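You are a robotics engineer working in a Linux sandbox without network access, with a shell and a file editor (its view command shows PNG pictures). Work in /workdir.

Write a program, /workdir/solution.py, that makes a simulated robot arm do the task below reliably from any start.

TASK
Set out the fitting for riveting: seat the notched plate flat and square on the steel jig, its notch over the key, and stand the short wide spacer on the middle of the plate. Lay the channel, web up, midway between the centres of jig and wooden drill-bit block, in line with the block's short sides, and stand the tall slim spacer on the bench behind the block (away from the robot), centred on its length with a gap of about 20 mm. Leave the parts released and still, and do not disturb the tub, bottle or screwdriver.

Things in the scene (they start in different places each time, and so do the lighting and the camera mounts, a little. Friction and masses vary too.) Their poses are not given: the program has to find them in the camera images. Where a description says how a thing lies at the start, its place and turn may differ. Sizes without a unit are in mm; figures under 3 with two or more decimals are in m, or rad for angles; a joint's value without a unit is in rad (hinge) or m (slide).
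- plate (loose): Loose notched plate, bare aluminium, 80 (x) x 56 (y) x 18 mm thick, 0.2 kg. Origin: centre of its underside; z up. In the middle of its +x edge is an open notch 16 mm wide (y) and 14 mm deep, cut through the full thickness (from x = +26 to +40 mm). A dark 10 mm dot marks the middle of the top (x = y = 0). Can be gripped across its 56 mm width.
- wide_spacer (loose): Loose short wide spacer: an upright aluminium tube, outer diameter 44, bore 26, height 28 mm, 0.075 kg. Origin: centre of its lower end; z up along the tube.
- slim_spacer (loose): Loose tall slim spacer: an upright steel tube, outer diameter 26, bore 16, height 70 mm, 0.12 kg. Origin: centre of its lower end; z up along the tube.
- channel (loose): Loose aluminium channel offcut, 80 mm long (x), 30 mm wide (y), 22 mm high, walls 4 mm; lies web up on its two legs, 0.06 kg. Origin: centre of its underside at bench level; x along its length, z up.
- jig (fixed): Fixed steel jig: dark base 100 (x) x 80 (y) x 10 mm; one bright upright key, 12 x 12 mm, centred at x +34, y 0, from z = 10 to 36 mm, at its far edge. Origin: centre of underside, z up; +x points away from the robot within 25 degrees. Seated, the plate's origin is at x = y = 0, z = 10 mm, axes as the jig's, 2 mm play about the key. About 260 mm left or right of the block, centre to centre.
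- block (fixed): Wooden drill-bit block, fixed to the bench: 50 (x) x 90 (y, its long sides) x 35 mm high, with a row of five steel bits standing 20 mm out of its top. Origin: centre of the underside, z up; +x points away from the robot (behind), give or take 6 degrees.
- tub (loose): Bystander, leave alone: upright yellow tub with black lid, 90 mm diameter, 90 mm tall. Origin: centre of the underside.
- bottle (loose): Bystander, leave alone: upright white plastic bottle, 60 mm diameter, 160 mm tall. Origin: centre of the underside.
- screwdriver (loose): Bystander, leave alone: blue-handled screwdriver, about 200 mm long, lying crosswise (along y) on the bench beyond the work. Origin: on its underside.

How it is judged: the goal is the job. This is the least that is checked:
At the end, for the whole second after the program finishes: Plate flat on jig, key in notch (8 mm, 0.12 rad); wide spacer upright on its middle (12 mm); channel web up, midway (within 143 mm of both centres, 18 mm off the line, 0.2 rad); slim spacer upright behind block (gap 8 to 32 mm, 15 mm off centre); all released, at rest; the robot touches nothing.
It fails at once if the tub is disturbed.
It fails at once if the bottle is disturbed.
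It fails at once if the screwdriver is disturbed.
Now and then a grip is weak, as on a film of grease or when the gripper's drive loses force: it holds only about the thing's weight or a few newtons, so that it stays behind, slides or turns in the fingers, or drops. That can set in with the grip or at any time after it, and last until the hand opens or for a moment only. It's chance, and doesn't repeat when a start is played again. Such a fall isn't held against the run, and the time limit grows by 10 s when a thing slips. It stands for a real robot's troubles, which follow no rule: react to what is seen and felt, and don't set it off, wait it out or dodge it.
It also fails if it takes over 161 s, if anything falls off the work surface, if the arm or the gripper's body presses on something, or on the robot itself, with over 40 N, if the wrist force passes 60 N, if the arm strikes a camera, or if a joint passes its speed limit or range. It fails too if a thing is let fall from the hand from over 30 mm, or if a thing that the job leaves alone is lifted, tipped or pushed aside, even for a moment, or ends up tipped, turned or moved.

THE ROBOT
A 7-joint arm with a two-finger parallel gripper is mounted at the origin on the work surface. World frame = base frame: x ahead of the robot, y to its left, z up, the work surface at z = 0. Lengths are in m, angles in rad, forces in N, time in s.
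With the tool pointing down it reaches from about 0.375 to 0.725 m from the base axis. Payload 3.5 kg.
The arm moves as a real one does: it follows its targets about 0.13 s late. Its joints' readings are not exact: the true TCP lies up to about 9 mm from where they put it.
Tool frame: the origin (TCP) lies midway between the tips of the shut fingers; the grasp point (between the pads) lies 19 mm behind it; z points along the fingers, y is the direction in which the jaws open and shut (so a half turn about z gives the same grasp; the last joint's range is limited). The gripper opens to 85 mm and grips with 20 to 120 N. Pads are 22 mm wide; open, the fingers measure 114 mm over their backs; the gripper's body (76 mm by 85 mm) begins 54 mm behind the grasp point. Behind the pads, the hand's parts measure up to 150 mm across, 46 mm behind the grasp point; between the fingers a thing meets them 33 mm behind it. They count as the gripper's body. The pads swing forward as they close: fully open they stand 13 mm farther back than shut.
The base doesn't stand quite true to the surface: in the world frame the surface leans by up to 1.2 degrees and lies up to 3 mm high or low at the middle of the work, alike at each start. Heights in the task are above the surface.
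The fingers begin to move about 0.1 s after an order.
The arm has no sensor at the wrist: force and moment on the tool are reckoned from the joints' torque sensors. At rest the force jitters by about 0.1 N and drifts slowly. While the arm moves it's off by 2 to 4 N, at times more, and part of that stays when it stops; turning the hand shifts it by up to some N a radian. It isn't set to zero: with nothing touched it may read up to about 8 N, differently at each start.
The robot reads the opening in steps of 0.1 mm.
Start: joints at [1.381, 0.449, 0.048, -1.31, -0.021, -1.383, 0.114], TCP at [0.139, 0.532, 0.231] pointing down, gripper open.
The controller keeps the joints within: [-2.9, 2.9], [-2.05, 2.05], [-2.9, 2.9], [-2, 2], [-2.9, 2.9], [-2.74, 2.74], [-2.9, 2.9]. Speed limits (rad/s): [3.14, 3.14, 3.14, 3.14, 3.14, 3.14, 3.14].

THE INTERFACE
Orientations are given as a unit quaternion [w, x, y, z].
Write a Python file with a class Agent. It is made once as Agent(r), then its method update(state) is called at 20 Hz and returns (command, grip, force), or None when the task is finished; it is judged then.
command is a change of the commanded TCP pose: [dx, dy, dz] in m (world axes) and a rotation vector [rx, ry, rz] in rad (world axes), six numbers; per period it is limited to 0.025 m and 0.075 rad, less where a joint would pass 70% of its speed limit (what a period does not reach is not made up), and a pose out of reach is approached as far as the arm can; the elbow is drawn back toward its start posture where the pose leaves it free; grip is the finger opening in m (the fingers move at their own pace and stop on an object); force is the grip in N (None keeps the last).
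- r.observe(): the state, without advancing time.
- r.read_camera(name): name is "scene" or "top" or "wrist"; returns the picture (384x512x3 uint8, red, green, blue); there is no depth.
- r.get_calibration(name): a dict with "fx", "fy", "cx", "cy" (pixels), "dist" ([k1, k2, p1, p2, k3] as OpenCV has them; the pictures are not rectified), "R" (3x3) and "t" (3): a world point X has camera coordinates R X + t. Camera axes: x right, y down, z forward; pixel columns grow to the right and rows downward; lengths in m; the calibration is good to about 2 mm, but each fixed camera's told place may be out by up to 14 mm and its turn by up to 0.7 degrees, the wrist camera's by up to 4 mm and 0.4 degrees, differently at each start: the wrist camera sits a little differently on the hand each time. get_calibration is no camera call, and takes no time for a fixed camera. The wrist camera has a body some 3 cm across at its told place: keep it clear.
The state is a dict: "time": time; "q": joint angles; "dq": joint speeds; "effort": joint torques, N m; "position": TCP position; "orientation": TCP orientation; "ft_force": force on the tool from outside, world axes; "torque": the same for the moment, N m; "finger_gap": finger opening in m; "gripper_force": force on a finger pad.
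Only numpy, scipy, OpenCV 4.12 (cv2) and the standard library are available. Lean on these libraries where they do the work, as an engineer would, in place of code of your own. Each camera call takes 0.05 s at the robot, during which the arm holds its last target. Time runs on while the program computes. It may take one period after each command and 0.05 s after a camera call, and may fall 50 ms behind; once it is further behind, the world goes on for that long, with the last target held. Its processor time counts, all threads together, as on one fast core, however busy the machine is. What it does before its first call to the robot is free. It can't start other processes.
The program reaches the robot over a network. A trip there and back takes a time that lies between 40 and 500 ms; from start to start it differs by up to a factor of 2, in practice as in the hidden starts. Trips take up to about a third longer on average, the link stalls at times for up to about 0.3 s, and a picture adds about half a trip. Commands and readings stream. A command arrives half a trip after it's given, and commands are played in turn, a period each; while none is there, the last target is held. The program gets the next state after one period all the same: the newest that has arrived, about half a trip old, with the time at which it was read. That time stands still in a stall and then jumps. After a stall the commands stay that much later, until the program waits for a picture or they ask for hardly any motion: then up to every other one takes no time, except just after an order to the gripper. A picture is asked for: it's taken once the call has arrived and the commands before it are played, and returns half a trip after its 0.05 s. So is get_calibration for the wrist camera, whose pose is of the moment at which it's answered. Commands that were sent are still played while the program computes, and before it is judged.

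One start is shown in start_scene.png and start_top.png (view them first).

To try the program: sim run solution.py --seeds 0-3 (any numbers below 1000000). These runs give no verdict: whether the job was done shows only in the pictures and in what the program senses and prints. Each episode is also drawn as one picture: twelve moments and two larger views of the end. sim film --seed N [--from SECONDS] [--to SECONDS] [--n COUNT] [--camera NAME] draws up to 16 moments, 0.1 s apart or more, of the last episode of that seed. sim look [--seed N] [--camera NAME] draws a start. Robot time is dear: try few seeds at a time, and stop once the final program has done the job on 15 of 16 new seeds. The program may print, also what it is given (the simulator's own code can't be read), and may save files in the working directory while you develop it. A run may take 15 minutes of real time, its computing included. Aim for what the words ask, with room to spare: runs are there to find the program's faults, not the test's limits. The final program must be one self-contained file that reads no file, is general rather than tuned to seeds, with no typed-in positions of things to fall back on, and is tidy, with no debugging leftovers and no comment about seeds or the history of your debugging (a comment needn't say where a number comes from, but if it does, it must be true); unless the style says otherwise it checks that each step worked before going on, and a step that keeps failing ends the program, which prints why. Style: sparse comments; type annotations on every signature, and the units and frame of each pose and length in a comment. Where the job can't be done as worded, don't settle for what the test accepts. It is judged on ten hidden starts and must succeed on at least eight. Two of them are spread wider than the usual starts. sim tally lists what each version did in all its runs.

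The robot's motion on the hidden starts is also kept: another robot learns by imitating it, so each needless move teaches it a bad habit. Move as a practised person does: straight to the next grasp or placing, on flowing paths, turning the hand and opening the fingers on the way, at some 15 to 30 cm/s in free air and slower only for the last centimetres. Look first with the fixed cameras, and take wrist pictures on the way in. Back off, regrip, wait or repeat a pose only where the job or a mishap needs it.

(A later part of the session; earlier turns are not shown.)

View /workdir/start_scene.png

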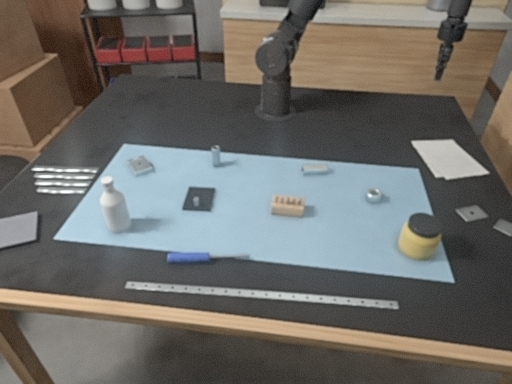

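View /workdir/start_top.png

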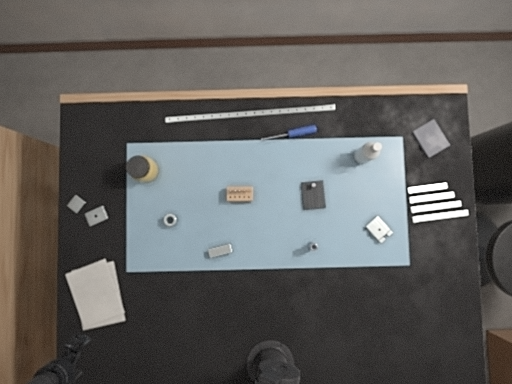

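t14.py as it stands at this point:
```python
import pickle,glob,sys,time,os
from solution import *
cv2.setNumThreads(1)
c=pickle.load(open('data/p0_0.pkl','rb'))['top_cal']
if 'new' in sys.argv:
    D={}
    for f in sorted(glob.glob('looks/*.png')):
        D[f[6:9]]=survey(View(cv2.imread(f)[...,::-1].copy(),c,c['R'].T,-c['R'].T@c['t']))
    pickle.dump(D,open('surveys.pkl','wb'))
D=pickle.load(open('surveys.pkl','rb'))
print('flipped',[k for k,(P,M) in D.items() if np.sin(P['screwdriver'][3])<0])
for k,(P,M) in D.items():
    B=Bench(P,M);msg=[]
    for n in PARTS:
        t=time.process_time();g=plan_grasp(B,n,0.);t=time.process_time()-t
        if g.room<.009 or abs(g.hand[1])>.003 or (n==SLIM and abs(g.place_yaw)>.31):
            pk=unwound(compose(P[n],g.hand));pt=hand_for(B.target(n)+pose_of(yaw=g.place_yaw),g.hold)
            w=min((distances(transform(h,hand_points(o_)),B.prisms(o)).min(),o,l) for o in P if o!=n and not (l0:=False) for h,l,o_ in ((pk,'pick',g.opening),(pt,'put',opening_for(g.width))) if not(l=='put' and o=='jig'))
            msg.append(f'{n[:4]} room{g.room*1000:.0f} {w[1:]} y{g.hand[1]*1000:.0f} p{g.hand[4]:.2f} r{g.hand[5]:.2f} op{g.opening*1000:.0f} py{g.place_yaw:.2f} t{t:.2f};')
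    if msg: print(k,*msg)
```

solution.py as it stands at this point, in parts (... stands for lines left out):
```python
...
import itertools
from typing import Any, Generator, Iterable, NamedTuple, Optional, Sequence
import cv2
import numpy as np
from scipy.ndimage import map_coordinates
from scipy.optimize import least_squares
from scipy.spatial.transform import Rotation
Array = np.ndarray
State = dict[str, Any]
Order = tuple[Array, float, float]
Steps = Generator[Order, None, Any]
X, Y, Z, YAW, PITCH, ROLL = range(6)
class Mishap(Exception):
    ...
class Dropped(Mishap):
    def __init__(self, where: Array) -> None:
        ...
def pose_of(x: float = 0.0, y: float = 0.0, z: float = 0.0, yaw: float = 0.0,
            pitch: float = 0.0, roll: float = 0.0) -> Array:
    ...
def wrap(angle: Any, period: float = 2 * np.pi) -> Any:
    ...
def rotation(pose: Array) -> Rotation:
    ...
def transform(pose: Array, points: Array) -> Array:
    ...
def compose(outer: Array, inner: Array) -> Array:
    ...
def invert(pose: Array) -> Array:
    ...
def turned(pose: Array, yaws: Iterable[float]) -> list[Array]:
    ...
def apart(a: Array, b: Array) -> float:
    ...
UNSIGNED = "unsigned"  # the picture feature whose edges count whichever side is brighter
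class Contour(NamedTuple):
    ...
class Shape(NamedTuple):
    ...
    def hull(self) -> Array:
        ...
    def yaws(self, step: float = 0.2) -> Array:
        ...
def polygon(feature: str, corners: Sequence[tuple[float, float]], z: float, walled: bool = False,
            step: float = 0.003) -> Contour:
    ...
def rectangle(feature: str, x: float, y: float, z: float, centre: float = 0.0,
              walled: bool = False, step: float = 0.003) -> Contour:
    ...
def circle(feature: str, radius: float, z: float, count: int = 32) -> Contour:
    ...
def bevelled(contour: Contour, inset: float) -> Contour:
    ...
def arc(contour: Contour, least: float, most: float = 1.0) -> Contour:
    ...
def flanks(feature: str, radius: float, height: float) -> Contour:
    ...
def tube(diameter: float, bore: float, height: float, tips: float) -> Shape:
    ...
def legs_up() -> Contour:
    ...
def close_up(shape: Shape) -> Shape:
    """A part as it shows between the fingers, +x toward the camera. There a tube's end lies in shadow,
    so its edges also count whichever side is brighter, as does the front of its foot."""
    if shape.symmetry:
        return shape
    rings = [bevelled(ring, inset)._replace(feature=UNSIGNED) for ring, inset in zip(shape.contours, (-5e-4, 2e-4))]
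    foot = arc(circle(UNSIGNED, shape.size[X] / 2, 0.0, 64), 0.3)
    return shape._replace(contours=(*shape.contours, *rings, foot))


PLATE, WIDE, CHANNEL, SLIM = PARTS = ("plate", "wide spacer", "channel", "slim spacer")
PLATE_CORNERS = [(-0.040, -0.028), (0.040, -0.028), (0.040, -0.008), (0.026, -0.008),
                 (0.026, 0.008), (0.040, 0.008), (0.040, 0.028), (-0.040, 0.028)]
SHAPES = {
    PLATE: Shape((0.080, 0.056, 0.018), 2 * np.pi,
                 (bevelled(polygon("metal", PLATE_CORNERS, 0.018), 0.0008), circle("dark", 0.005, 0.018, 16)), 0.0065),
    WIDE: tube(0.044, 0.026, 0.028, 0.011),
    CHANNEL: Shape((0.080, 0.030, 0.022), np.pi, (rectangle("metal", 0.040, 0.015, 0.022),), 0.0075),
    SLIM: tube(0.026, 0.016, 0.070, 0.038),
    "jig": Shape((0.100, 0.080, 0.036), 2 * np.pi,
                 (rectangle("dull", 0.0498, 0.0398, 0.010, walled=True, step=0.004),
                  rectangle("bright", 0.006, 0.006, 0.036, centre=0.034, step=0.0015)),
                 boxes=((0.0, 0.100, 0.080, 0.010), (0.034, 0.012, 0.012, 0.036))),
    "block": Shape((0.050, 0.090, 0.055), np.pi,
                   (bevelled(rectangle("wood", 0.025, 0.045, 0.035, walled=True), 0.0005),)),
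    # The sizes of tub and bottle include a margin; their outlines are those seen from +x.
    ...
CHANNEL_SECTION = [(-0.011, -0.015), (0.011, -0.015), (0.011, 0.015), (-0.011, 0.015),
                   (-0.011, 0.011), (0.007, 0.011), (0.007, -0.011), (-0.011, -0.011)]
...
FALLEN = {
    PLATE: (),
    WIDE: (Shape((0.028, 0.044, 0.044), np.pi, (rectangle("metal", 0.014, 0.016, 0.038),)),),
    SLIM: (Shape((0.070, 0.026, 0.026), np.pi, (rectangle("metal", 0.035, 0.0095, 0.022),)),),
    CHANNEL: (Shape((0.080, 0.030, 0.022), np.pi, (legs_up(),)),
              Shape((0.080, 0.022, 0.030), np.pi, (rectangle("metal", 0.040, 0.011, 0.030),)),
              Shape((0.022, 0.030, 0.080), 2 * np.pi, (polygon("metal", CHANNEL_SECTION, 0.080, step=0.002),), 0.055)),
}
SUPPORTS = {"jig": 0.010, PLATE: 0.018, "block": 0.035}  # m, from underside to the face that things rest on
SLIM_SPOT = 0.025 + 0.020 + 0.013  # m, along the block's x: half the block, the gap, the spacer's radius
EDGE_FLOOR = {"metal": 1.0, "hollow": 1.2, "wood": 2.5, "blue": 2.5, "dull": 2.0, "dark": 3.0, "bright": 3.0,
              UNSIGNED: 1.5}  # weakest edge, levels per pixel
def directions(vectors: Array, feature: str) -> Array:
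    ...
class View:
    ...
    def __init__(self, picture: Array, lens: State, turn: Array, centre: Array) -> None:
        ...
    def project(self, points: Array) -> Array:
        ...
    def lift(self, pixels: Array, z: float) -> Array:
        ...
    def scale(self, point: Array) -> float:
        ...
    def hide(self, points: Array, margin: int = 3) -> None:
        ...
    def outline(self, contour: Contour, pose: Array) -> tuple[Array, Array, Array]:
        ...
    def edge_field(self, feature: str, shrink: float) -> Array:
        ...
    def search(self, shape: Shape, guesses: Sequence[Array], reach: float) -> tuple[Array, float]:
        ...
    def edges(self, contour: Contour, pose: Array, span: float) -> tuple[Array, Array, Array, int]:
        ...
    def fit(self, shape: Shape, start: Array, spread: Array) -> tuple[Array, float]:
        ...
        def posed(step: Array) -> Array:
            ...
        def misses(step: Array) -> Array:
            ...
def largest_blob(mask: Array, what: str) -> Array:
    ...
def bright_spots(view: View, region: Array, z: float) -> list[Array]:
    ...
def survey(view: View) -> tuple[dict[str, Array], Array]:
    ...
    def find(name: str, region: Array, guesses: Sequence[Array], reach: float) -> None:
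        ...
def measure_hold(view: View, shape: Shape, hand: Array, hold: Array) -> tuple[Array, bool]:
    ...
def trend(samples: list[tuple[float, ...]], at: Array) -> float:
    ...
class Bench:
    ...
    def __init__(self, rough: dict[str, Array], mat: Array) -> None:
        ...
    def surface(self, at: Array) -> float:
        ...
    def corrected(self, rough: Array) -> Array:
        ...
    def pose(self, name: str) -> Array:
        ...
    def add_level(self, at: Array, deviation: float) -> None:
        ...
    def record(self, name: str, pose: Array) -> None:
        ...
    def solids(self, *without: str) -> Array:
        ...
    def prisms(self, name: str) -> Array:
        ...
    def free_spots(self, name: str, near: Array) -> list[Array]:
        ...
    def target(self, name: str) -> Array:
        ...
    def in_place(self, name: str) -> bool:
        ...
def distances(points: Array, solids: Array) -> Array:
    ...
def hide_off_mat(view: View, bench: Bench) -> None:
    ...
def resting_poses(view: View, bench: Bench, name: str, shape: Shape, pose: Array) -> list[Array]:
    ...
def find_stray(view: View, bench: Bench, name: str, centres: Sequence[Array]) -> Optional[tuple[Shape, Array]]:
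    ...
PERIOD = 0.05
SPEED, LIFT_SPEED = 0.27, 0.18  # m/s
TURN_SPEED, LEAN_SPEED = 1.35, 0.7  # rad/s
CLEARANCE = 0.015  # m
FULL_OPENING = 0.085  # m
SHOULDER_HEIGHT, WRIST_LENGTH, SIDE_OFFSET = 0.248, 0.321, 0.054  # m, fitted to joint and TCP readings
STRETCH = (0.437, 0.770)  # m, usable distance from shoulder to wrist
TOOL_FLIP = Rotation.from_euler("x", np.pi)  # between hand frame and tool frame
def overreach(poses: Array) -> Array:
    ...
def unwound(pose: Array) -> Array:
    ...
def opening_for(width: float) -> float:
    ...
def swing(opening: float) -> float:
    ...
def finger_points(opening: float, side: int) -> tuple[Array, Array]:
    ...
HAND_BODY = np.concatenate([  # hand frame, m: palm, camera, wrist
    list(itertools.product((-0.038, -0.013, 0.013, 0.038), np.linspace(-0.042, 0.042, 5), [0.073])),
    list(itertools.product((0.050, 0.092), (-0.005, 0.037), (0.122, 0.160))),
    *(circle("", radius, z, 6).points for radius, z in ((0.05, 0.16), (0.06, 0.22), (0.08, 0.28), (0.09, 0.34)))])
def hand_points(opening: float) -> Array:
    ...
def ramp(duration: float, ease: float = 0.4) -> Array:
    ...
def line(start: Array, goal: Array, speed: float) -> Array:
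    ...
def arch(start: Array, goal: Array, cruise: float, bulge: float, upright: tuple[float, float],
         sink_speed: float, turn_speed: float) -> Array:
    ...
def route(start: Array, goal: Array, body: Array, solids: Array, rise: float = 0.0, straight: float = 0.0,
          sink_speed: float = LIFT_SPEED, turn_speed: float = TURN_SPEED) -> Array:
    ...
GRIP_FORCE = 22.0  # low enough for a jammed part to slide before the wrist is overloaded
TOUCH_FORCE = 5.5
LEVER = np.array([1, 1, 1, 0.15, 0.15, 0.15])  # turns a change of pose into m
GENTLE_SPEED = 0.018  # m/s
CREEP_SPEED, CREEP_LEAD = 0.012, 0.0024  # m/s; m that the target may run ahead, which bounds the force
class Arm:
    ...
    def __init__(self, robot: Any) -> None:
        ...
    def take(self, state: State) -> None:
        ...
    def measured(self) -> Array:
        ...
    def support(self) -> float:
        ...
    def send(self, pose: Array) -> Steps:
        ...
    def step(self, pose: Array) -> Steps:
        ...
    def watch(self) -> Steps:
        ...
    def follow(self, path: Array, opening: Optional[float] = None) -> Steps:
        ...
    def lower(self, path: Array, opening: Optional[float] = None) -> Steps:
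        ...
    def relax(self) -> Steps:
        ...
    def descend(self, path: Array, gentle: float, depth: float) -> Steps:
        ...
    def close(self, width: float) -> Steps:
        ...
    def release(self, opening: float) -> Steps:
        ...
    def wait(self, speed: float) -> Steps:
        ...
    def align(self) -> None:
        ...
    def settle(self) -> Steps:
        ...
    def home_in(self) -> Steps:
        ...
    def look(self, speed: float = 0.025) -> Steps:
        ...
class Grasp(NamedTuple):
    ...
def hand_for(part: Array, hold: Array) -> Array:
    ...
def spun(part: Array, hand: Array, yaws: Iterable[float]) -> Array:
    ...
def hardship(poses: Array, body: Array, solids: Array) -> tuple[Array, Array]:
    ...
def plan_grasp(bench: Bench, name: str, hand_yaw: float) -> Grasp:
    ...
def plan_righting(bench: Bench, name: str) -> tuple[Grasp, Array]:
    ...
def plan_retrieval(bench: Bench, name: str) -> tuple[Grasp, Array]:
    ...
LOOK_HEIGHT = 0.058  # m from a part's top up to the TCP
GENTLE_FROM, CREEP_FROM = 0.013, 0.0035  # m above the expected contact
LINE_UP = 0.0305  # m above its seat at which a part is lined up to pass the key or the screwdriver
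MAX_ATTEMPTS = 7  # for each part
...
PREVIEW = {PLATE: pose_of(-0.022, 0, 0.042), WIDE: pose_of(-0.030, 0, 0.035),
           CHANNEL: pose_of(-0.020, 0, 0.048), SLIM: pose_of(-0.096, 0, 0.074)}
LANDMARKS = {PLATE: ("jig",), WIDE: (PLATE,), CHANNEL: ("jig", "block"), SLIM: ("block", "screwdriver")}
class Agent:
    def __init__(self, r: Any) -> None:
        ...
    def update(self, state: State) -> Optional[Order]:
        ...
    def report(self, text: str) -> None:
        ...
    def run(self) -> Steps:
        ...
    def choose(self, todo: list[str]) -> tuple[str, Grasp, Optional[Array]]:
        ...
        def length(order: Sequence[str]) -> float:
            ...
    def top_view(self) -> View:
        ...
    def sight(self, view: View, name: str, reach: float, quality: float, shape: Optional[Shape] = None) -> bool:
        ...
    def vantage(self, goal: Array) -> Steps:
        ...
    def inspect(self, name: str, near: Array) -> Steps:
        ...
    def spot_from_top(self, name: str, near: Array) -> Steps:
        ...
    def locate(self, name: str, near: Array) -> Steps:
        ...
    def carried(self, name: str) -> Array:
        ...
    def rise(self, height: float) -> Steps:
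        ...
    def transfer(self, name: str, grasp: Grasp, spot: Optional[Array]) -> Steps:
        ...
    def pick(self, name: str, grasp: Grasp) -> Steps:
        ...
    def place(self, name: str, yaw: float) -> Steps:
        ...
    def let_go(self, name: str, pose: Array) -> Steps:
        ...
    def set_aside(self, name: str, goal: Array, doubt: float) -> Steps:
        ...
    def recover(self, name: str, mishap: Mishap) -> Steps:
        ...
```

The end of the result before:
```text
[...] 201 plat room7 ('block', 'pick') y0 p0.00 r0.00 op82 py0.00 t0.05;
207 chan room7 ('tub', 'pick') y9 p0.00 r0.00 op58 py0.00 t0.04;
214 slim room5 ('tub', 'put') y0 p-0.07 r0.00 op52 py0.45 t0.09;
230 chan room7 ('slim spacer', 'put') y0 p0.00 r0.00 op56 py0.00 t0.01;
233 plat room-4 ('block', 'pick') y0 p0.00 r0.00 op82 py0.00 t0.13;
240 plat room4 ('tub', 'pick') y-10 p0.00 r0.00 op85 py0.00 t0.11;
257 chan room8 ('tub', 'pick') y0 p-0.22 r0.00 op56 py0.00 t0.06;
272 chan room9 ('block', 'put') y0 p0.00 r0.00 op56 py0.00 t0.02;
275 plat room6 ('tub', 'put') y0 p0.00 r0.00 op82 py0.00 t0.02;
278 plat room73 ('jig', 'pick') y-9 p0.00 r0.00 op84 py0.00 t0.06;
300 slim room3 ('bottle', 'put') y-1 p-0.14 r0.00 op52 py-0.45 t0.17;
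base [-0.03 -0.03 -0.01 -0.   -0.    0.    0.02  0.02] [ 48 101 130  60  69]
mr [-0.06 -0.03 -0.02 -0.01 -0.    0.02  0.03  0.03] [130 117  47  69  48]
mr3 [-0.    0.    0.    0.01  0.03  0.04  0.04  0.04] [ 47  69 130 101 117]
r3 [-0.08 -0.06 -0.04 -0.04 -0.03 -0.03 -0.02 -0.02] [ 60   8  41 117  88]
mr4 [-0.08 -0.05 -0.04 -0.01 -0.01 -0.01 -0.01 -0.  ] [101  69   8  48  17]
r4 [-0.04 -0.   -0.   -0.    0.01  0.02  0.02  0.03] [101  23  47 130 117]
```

```bash
cd /workdir && cat > t15.py <<'E'
import pickle,glob
from solution import *
o=[]
for f in sorted(glob.glob('data/run_*.pkl')):
    R=pickle.load(open(f,'rb'))
    for ft in R['fits']:
        if ft['shape']==(0.05,0.09,0.055) and ft['pic']>0 and ft['q']>.9:
            v=View(R['pics'][ft['pic']]['im'],R['wrist_cal'],np.eye(3),ft['centre']);v.projection=ft['proj']
            im=cv2.resize(v.rgb[...,::-1],None,fx=3,fy=3,interpolation=cv2.INTER_CUBIC)
            for z,col in ((.035,(0,255,0)),(.055,(0,0,255))):
                p=v.project(transform(ft['pose'],np.array([[-.005,-.043,z],[.02,-.043,z],[.02,.043,z],[-.005,.043,z]])))*3
                cv2.polylines(im,[p.astype(np.int32)],True,col)
            x,y=np.clip(p.mean(0).astype(int),240,[1296,912]);o.append(im[y-240:y+240,x-240:x+240])
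cv2.imwrite('m.png',np.vstack([np.hstack(o[:3]),np.hstack(o[3:6])]))
E
python3 t15.py
```

View /workdir/m.png

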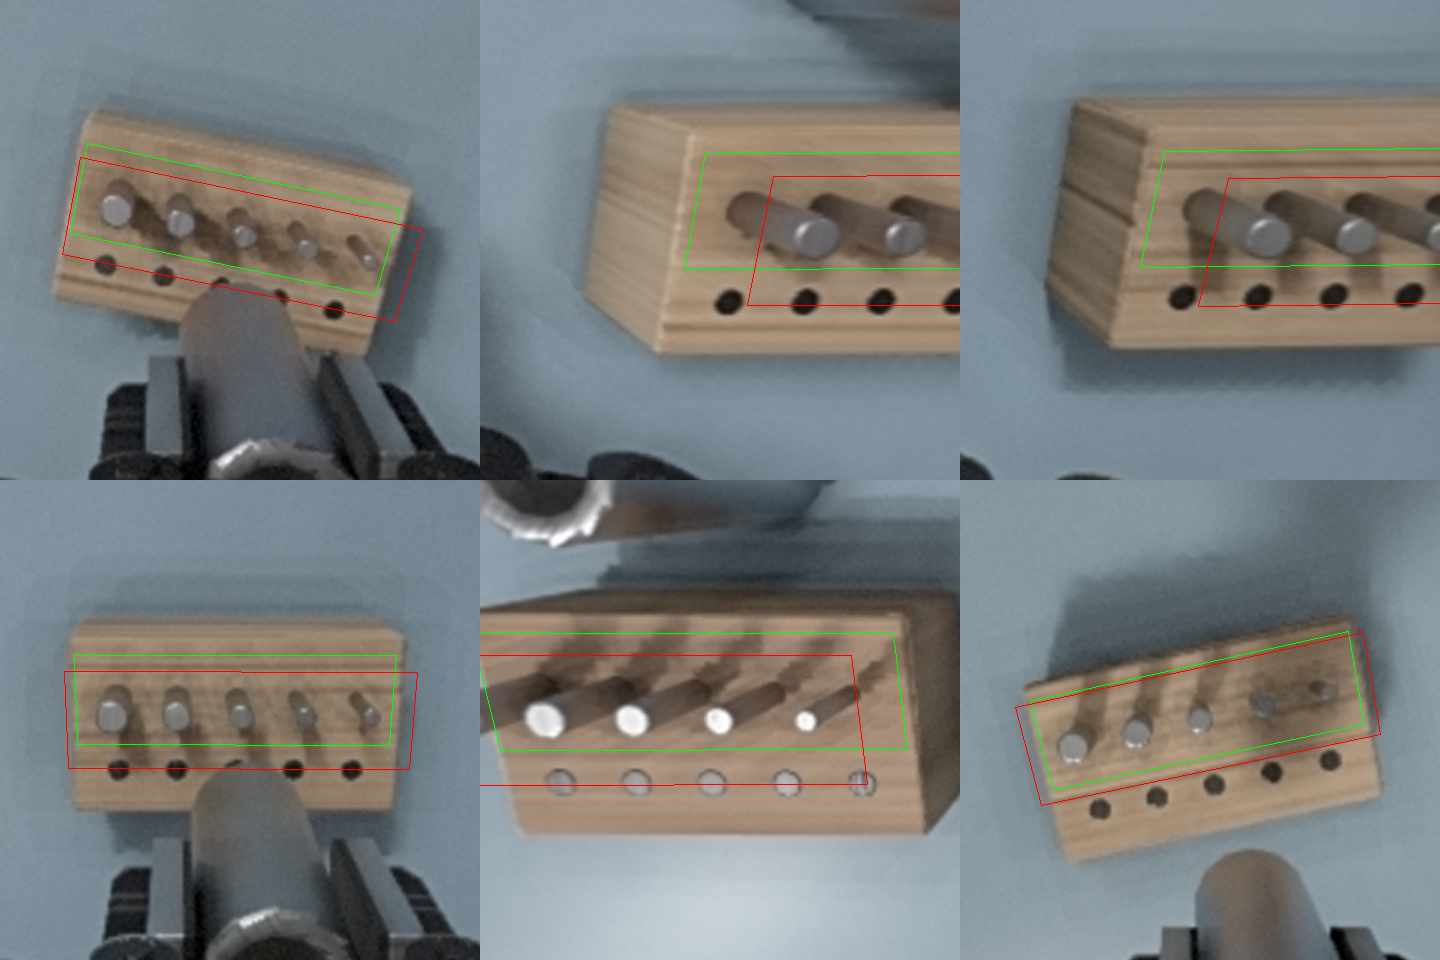

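```bash
cd /workdir && python3 - <<'E'
exec(open('ed.py').read())
rep('''0.035, walled=True), 0.0005),)),''','''0.035, walled=True), 0.0005),),
                   boxes=((0.0, 0.050, 0.090, 0.035), (0.008, 0.024, 0.086, 0.056))),''')
save()
E
python3 t14.py; python3 mkdev.py safe && for s in 240 214 300; do sim run dev.py --seeds $s; done
```

```text
flipped ['248', '301']
207 chan room7 ('tub', 'pick') y9 p0.00 r0.00 op58 py0.00 t0.03;
214 slim room6 ('block', 'put') y0 p0.00 r0.00 op52 py0.60 t0.06;
230 chan room7 ('slim spacer', 'put') y0 p0.00 r0.00 op56 py0.00 t0.01;
233 plat room10 ('block', 'pick') y-10 p0.00 r0.00 op85 py0.00 t0.05;
240 plat room4 ('tub', 'pick') y-10 p0.00 r0.00 op85 py0.00 t0.11;
257 chan room8 ('tub', 'pick') y0 p-0.22 r0.00 op56 py0.00 t0.05;
275 plat room6 ('tub', 'put') y0 p0.00 r0.00 op82 py0.00 t0.01;
278 plat room73 ('jig', 'pick') y-9 p0.00 r0.00 op84 py0.00 t0.05;
300 slim room6 ('block', 'put') y-1 p-0.14 r0.00 op52 py-0.60 t0.17;
seed 240: ran (43.04 s, 1.85 s of it while the program computed)
  peaks (forces smoothed over 0.04 s; joint_speed as a share of its limit): {'wrist_N': 15.43, 'joint_speed': 0.52}
  printed:
    data/run_9219989425.pkl
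      10.9 s  channel: placed, 1.0 mm from its target
      15.8 s  slim spacer: it has moved in the fingers
      20.6 s  slim spacer: placed, 2.4 mm from its target
      20.6 s  slim spacer: gap to the block 22 mm, 0 mm off its centre
      28.2 s  plate: it has moved in the fingers
      32.7 s  plate: placed, 1.1 mm from its target
      41.0 s  wide spacer: placed, 0.2 mm from its target
      41.0 s  all four parts are in place
seed 240 drawn, picture: /workdir/pics/film_35_240.png
1 run
seed 214: ran (43.38 s, 1.13 s of it while the program computed)
  peaks (forces smoothed over 0.04 s; joint_speed as a share of its limit): {'wrist_N': 18.61, 'joint_speed': 0.45}
  printed:
    data/run_9220084156.pkl
      12.9 s  plate: placed, 1.9 mm from its target
      22.4 s  channel: placed, 0.6 mm from its target
      32.3 s  wide spacer: placed, 1.9 mm from its target
      41.3 s  slim spacer: placed, 0.2 mm from its target
      41.3 s  slim spacer: gap to the block 20 mm, 0 mm off its centre
      41.3 s  all four parts are in place
seed 214 drawn, picture: /workdir/pics/film_36_214.png
1 run
seed 300: ran (82.68 s, 2.91 s of it while the program computed)
  peaks (forces smoothed over 0.04 s; joint_speed as a share of its limit): {'wrist_N': 14.89, 'joint_speed': 0.34}
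  printed:
    data/run_9220185587.pkl
       9.2 s  channel: it has moved in the fingers
       9.2 s  channel: it has turned too far in the fingers
      19.8 s  channel: it has moved in the fingers
      19.8 s  channel: it has turned too far in the fingers
      30.2 s  channel: it has moved in the fingers
      30.2 s  channel: it has turned too far in the fingers
      40.9 s  channel: it has moved in the fingers
      40.9 s  channel: it has turned too far in the fingers
      51.9 s  channel: it has moved in the fingers
      51.9 s  channel: it has turned too far in the fingers
      62.9 s  channel: it has moved in the fingers
      62.9 s  channel: it has turned too far in the fingers
      73.7 s  channel: it has moved in the fingers
      73.7 s  channel: it has turned too far in the fingers
      80.4 s  giving up: the channel is not in place after 7 attempts
seed 300 drawn, picture: /workdir/pics/film_37_300.png
1 run
```

```bash
cd /workdir && cat > t16.py <<'E'
import pickle,glob,sys
from solution import *
import solution as S
np.set_printoptions(precision=3,suppress=True,linewidth=200)
def cases():
    for f in sorted(glob.glob('data/run_*.pkl')):
        R=pickle.load(open(f,'rb'))
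        for h in R.get('holds',[]):
            n=[k for k in PARTS if SHAPES[k].size==h['shape']][0]
            v=View(R['pics'][h['pic']]['im'],R['wrist_cal'],np.eye(3),h['centre']);v.projection=h['proj']
            v.hidden=np.unpackbits(h['hidden']).reshape(384,512)
            yield f[-10:-4],n,v,h
if __name__=='__main__':
  fit=View.fit;L=[]
  def ff(s,*a):
    o=fit(s,*a);L.append(o);return o
  View.fit=ff
  o=[]
  for f,n,v,h in cases():
    L.clear()
    try: p,m=measure_hold(v,SHAPES[n],h['hand'],h['hold'])
    except Mishap as e: p,m=h['hold'],'fail'
    print(f,h['pic'],n[:4],m,[round(l[1],2) for l in L],((p-h['hold'])*[1e3,1e3,1e3,1,1,1]), ((compose(invert(h['hand']),L[0][0])-h['hold'])[:2]*1e3) if len(L)>1 else '')
    if len(L)>1:
        im=cv2.resize(v.rgb[...,::-1],None,fx=1.5,fy=1.5);im[cv2.resize(v.hidden,None,fx=1.5,fy=1.5)>0]//=2
        for l,col in zip(L,((0,255,0),(0,0,255))):
            for c in close_up(SHAPES[n]).contours:
                for q in v.outline(c,l[0])[1]: cv2.circle(im,tuple((q*1.5).astype(int)),1,col,-1)
        im=im[176:,200:600].copy();cv2.putText(im,f'{f} {h["pic"]} {m}',(5,20),0,.6,(0,255,255),2);o.append(im)
  o+=[o[0]*0]*(-len(o)%5)
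  cv2.imwrite('m.png',np.vstack([np.hstack(o[i:i+5]) for i in range(0,len(o),5)]))
E
python3 t16.py
```

View /workdir/m.png

```text
063776 2 plat False [0.8] [ 1.143  1.119  0.     0.006  0.    -0.   ] 
063776 5 wide False [0.71] [ 0.642  0.628  0.     0.     0.    -0.   ] 
063776 8 chan False [0.89] [ 0.664  1.398  0.046  0.002  0.    -0.   ] 
063776 11 slim False [0.82] [-0.068  1.77   0.     0.     0.    -0.   ] 
063790 2 chan False [0.75, 0.8] [-0.922 -0.427 -0.001 -0.007  0.     0.   ] [-0.922 -0.427]
063790 5 slim False [0.83] [-0.519 -0.755  0.001 -0.     0.    -0.   ] 
063790 8 plat False [0.9] [-1.332 -0.948 -0.004 -0.004  0.     0.   ] 
063790 9 plat True [0.72, 0.85] [ 2.063  0.38   2.296 -0.002 -0.123  0.   ] [-2.012  0.296]
063790 12 wide False [0.77] [-0.629 -0.464 -0.    -0.     0.     0.   ] 
063998 2 chan False [0.86] [ 0.345 -1.161  0.     0.006  0.     0.   ] 
063998 5 plat False [0.95] [-1.855 -1.233  0.001  0.002 -0.     0.   ] 
063998 8 wide False [0.81] [-0.295 -1.273  0.    -0.     0.     0.   ] 
063998 11 slim False [0.73] [-1.101 -1.718  0.003  0.     0.     0.   ] 
122543 2 plat False [0.92] [-1.59  -0.643  0.002  0.    -0.     0.   ] 
122543 5 slim False [0.75] [ 1.011 -1.289 -0.072 -0.     0.    -0.   ] 
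122543 8 wide False [0.74] [ 0.301 -0.832  0.     0.     0.    -0.   ] 
122543 11 chan False [0.87] [-0.428 -1.133  0.     0.009 -0.     0.   ] 
264514 2 plat True [0.57, 0.87] [-1.134  1.418 -8.719 -0.003  0.029  0.   ] [2.344 2.801]
264514 4 plat False [0.8] [-0.015  2.157 -0.001 -0.003 -0.     0.   ] 
264514 7 wide True [0.36, 0.57] [  4.781   0.926 -23.477  -0.     -0.161   0.   ] [4.894 1.093]
264514 9 wide False [0.72] [ 0.117  1.517  0.    -0.     0.    -0.   ] 
264514 14 chan True [0.64, 0.68] [ 5.943  0.972 -4.367  0.034 -0.174  0.   ] [11.836  1.519]
264514 17 slim True [0.58, 0.75] [-2.775  1.421 -7.753 -0.     0.02  -0.   ] [3.071 1.972]
264514 28 slim False [0.86] [-1.736  2.041 -0.001 -0.     0.    -0.   ] 
264733 4 slim True [0.24, 0.73] [  2.529   1.711 -34.518   0.      0.015   0.   ] [-10.422  -3.416]
578929 2 plat True [0.52, 0.86] [-0.073  1.347 -8.638 -0.005 -0.034  0.   ] [2.072 3.615]
578929 5 wide False [0.71] [-0.096  1.452  0.    -0.     0.     0.   ] 
578929 10 chan False [0.91] [-1.798  1.712  0.004 -0.001  0.    -0.   ] 
578944 2 plat False [0.95] [-0.823  2.987  0.001 -0.002 -0.    -0.   ] 
578944 5 wide False [0.8] [-1.467  2.56   0.003  0.     0.     0.   ] 
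578944 11 slim False [0.93] [ 0.432  2.663 -0.034 -0.     0.    -0.   ] 
578944 16 chan True [0.87, 0.89] [-0.209  3.015 -0.117  0.014 -0.07   0.   ] [-2.552  2.972]
579241 10 slim False [0.83] [ 0.753 -0.945  0.002 -0.     0.    -0.   ] 
579241 13 chan True [0.59, 0.76] [ 8.531 -1.187  5.637  0.029 -0.242  0.   ] [-1.788 -1.56 ]
579241 16 plat False [0.9] [-0.248 -1.204  0.001  0.003  0.    -0.   ] 
579241 19 wide False [0.87] [-1.451 -1.475  0.001 -0.     0.     0.   ] 
853904 3 plat False [0.82] [ 0.679  2.088  0.047 -0.005 -0.     0.   ] 
853904 6 wide False [0.76] [ 0.29   1.452 -0.     0.     0.    -0.   ] 
853904 15 chan False [0.93] [-0.151  1.644 -0.    -0.003 -0.    -0.   ] 
853904 23 slim False [0.7] [-1.156  1.79   0.078  0.     0.     0.   ] 
989425 3 chan False [0.83] [-0.376 -0.715  0.001 -0.001 -0.     0.   ] 
989425 6 slim True [0.37, 0.93] [ -5.002  -0.821 -17.288  -0.      0.021  -0.   ] [7.301 4.019]
989425 9 plat True [0.93, 0.94] [-3.242 -0.484  1.273 -0.01   0.016 -0.   ] [-3.135 -0.659]
989425 12 wide False [0.71] [-0.193 -0.523  0.    -0.     0.     0.   ] 
084156 2 plat False [0.8] [ 0.953 -0.88  -0.    -0.003  0.     0.   ] 
084156 5 chan False [0.87] [ 0.521 -0.984 -0.001  0.003  0.     0.   ] 
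084156 8 wide False [0.72] [-0.305 -1.209 -0.    -0.     0.     0.   ] 
084156 11 slim False [0.84] [ 0.941 -0.841 -0.001  0.     0.     0.   ] 
185587 3 chan True [0.62, 0.85] [  6.11   -2.588 -12.907   0.014  -0.279   0.   ] [-0.792 -2.01 ]
185587 5 chan True [0.63, 0.78] [  5.128  -2.63  -13.493   0.017  -0.269   0.   ] [-1.211 -2.036]
185587 7 chan True [0.63, 0.8] [  5.48   -2.587 -12.608   0.023  -0.27    0.   ] [-1.148 -2.037]
185587 9 chan True [0.62, 0.8] [  5.115  -2.604 -13.403   0.019  -0.262   0.   ] [-1.012 -2.006]
185587 11 chan True [0.65, 0.8] [  5.122  -2.606 -13.176   0.019  -0.268   0.   ] [-1.256 -2.085]
185587 13 chan True [0.61, 0.83] [  5.176  -2.614 -14.007   0.014  -0.27    0.   ] [-1.108 -1.968]
185587 15 chan True [0.62, 0.78] [  5.309  -2.625 -13.194   0.018  -0.264   0.   ] [-0.94  -2.022]
```

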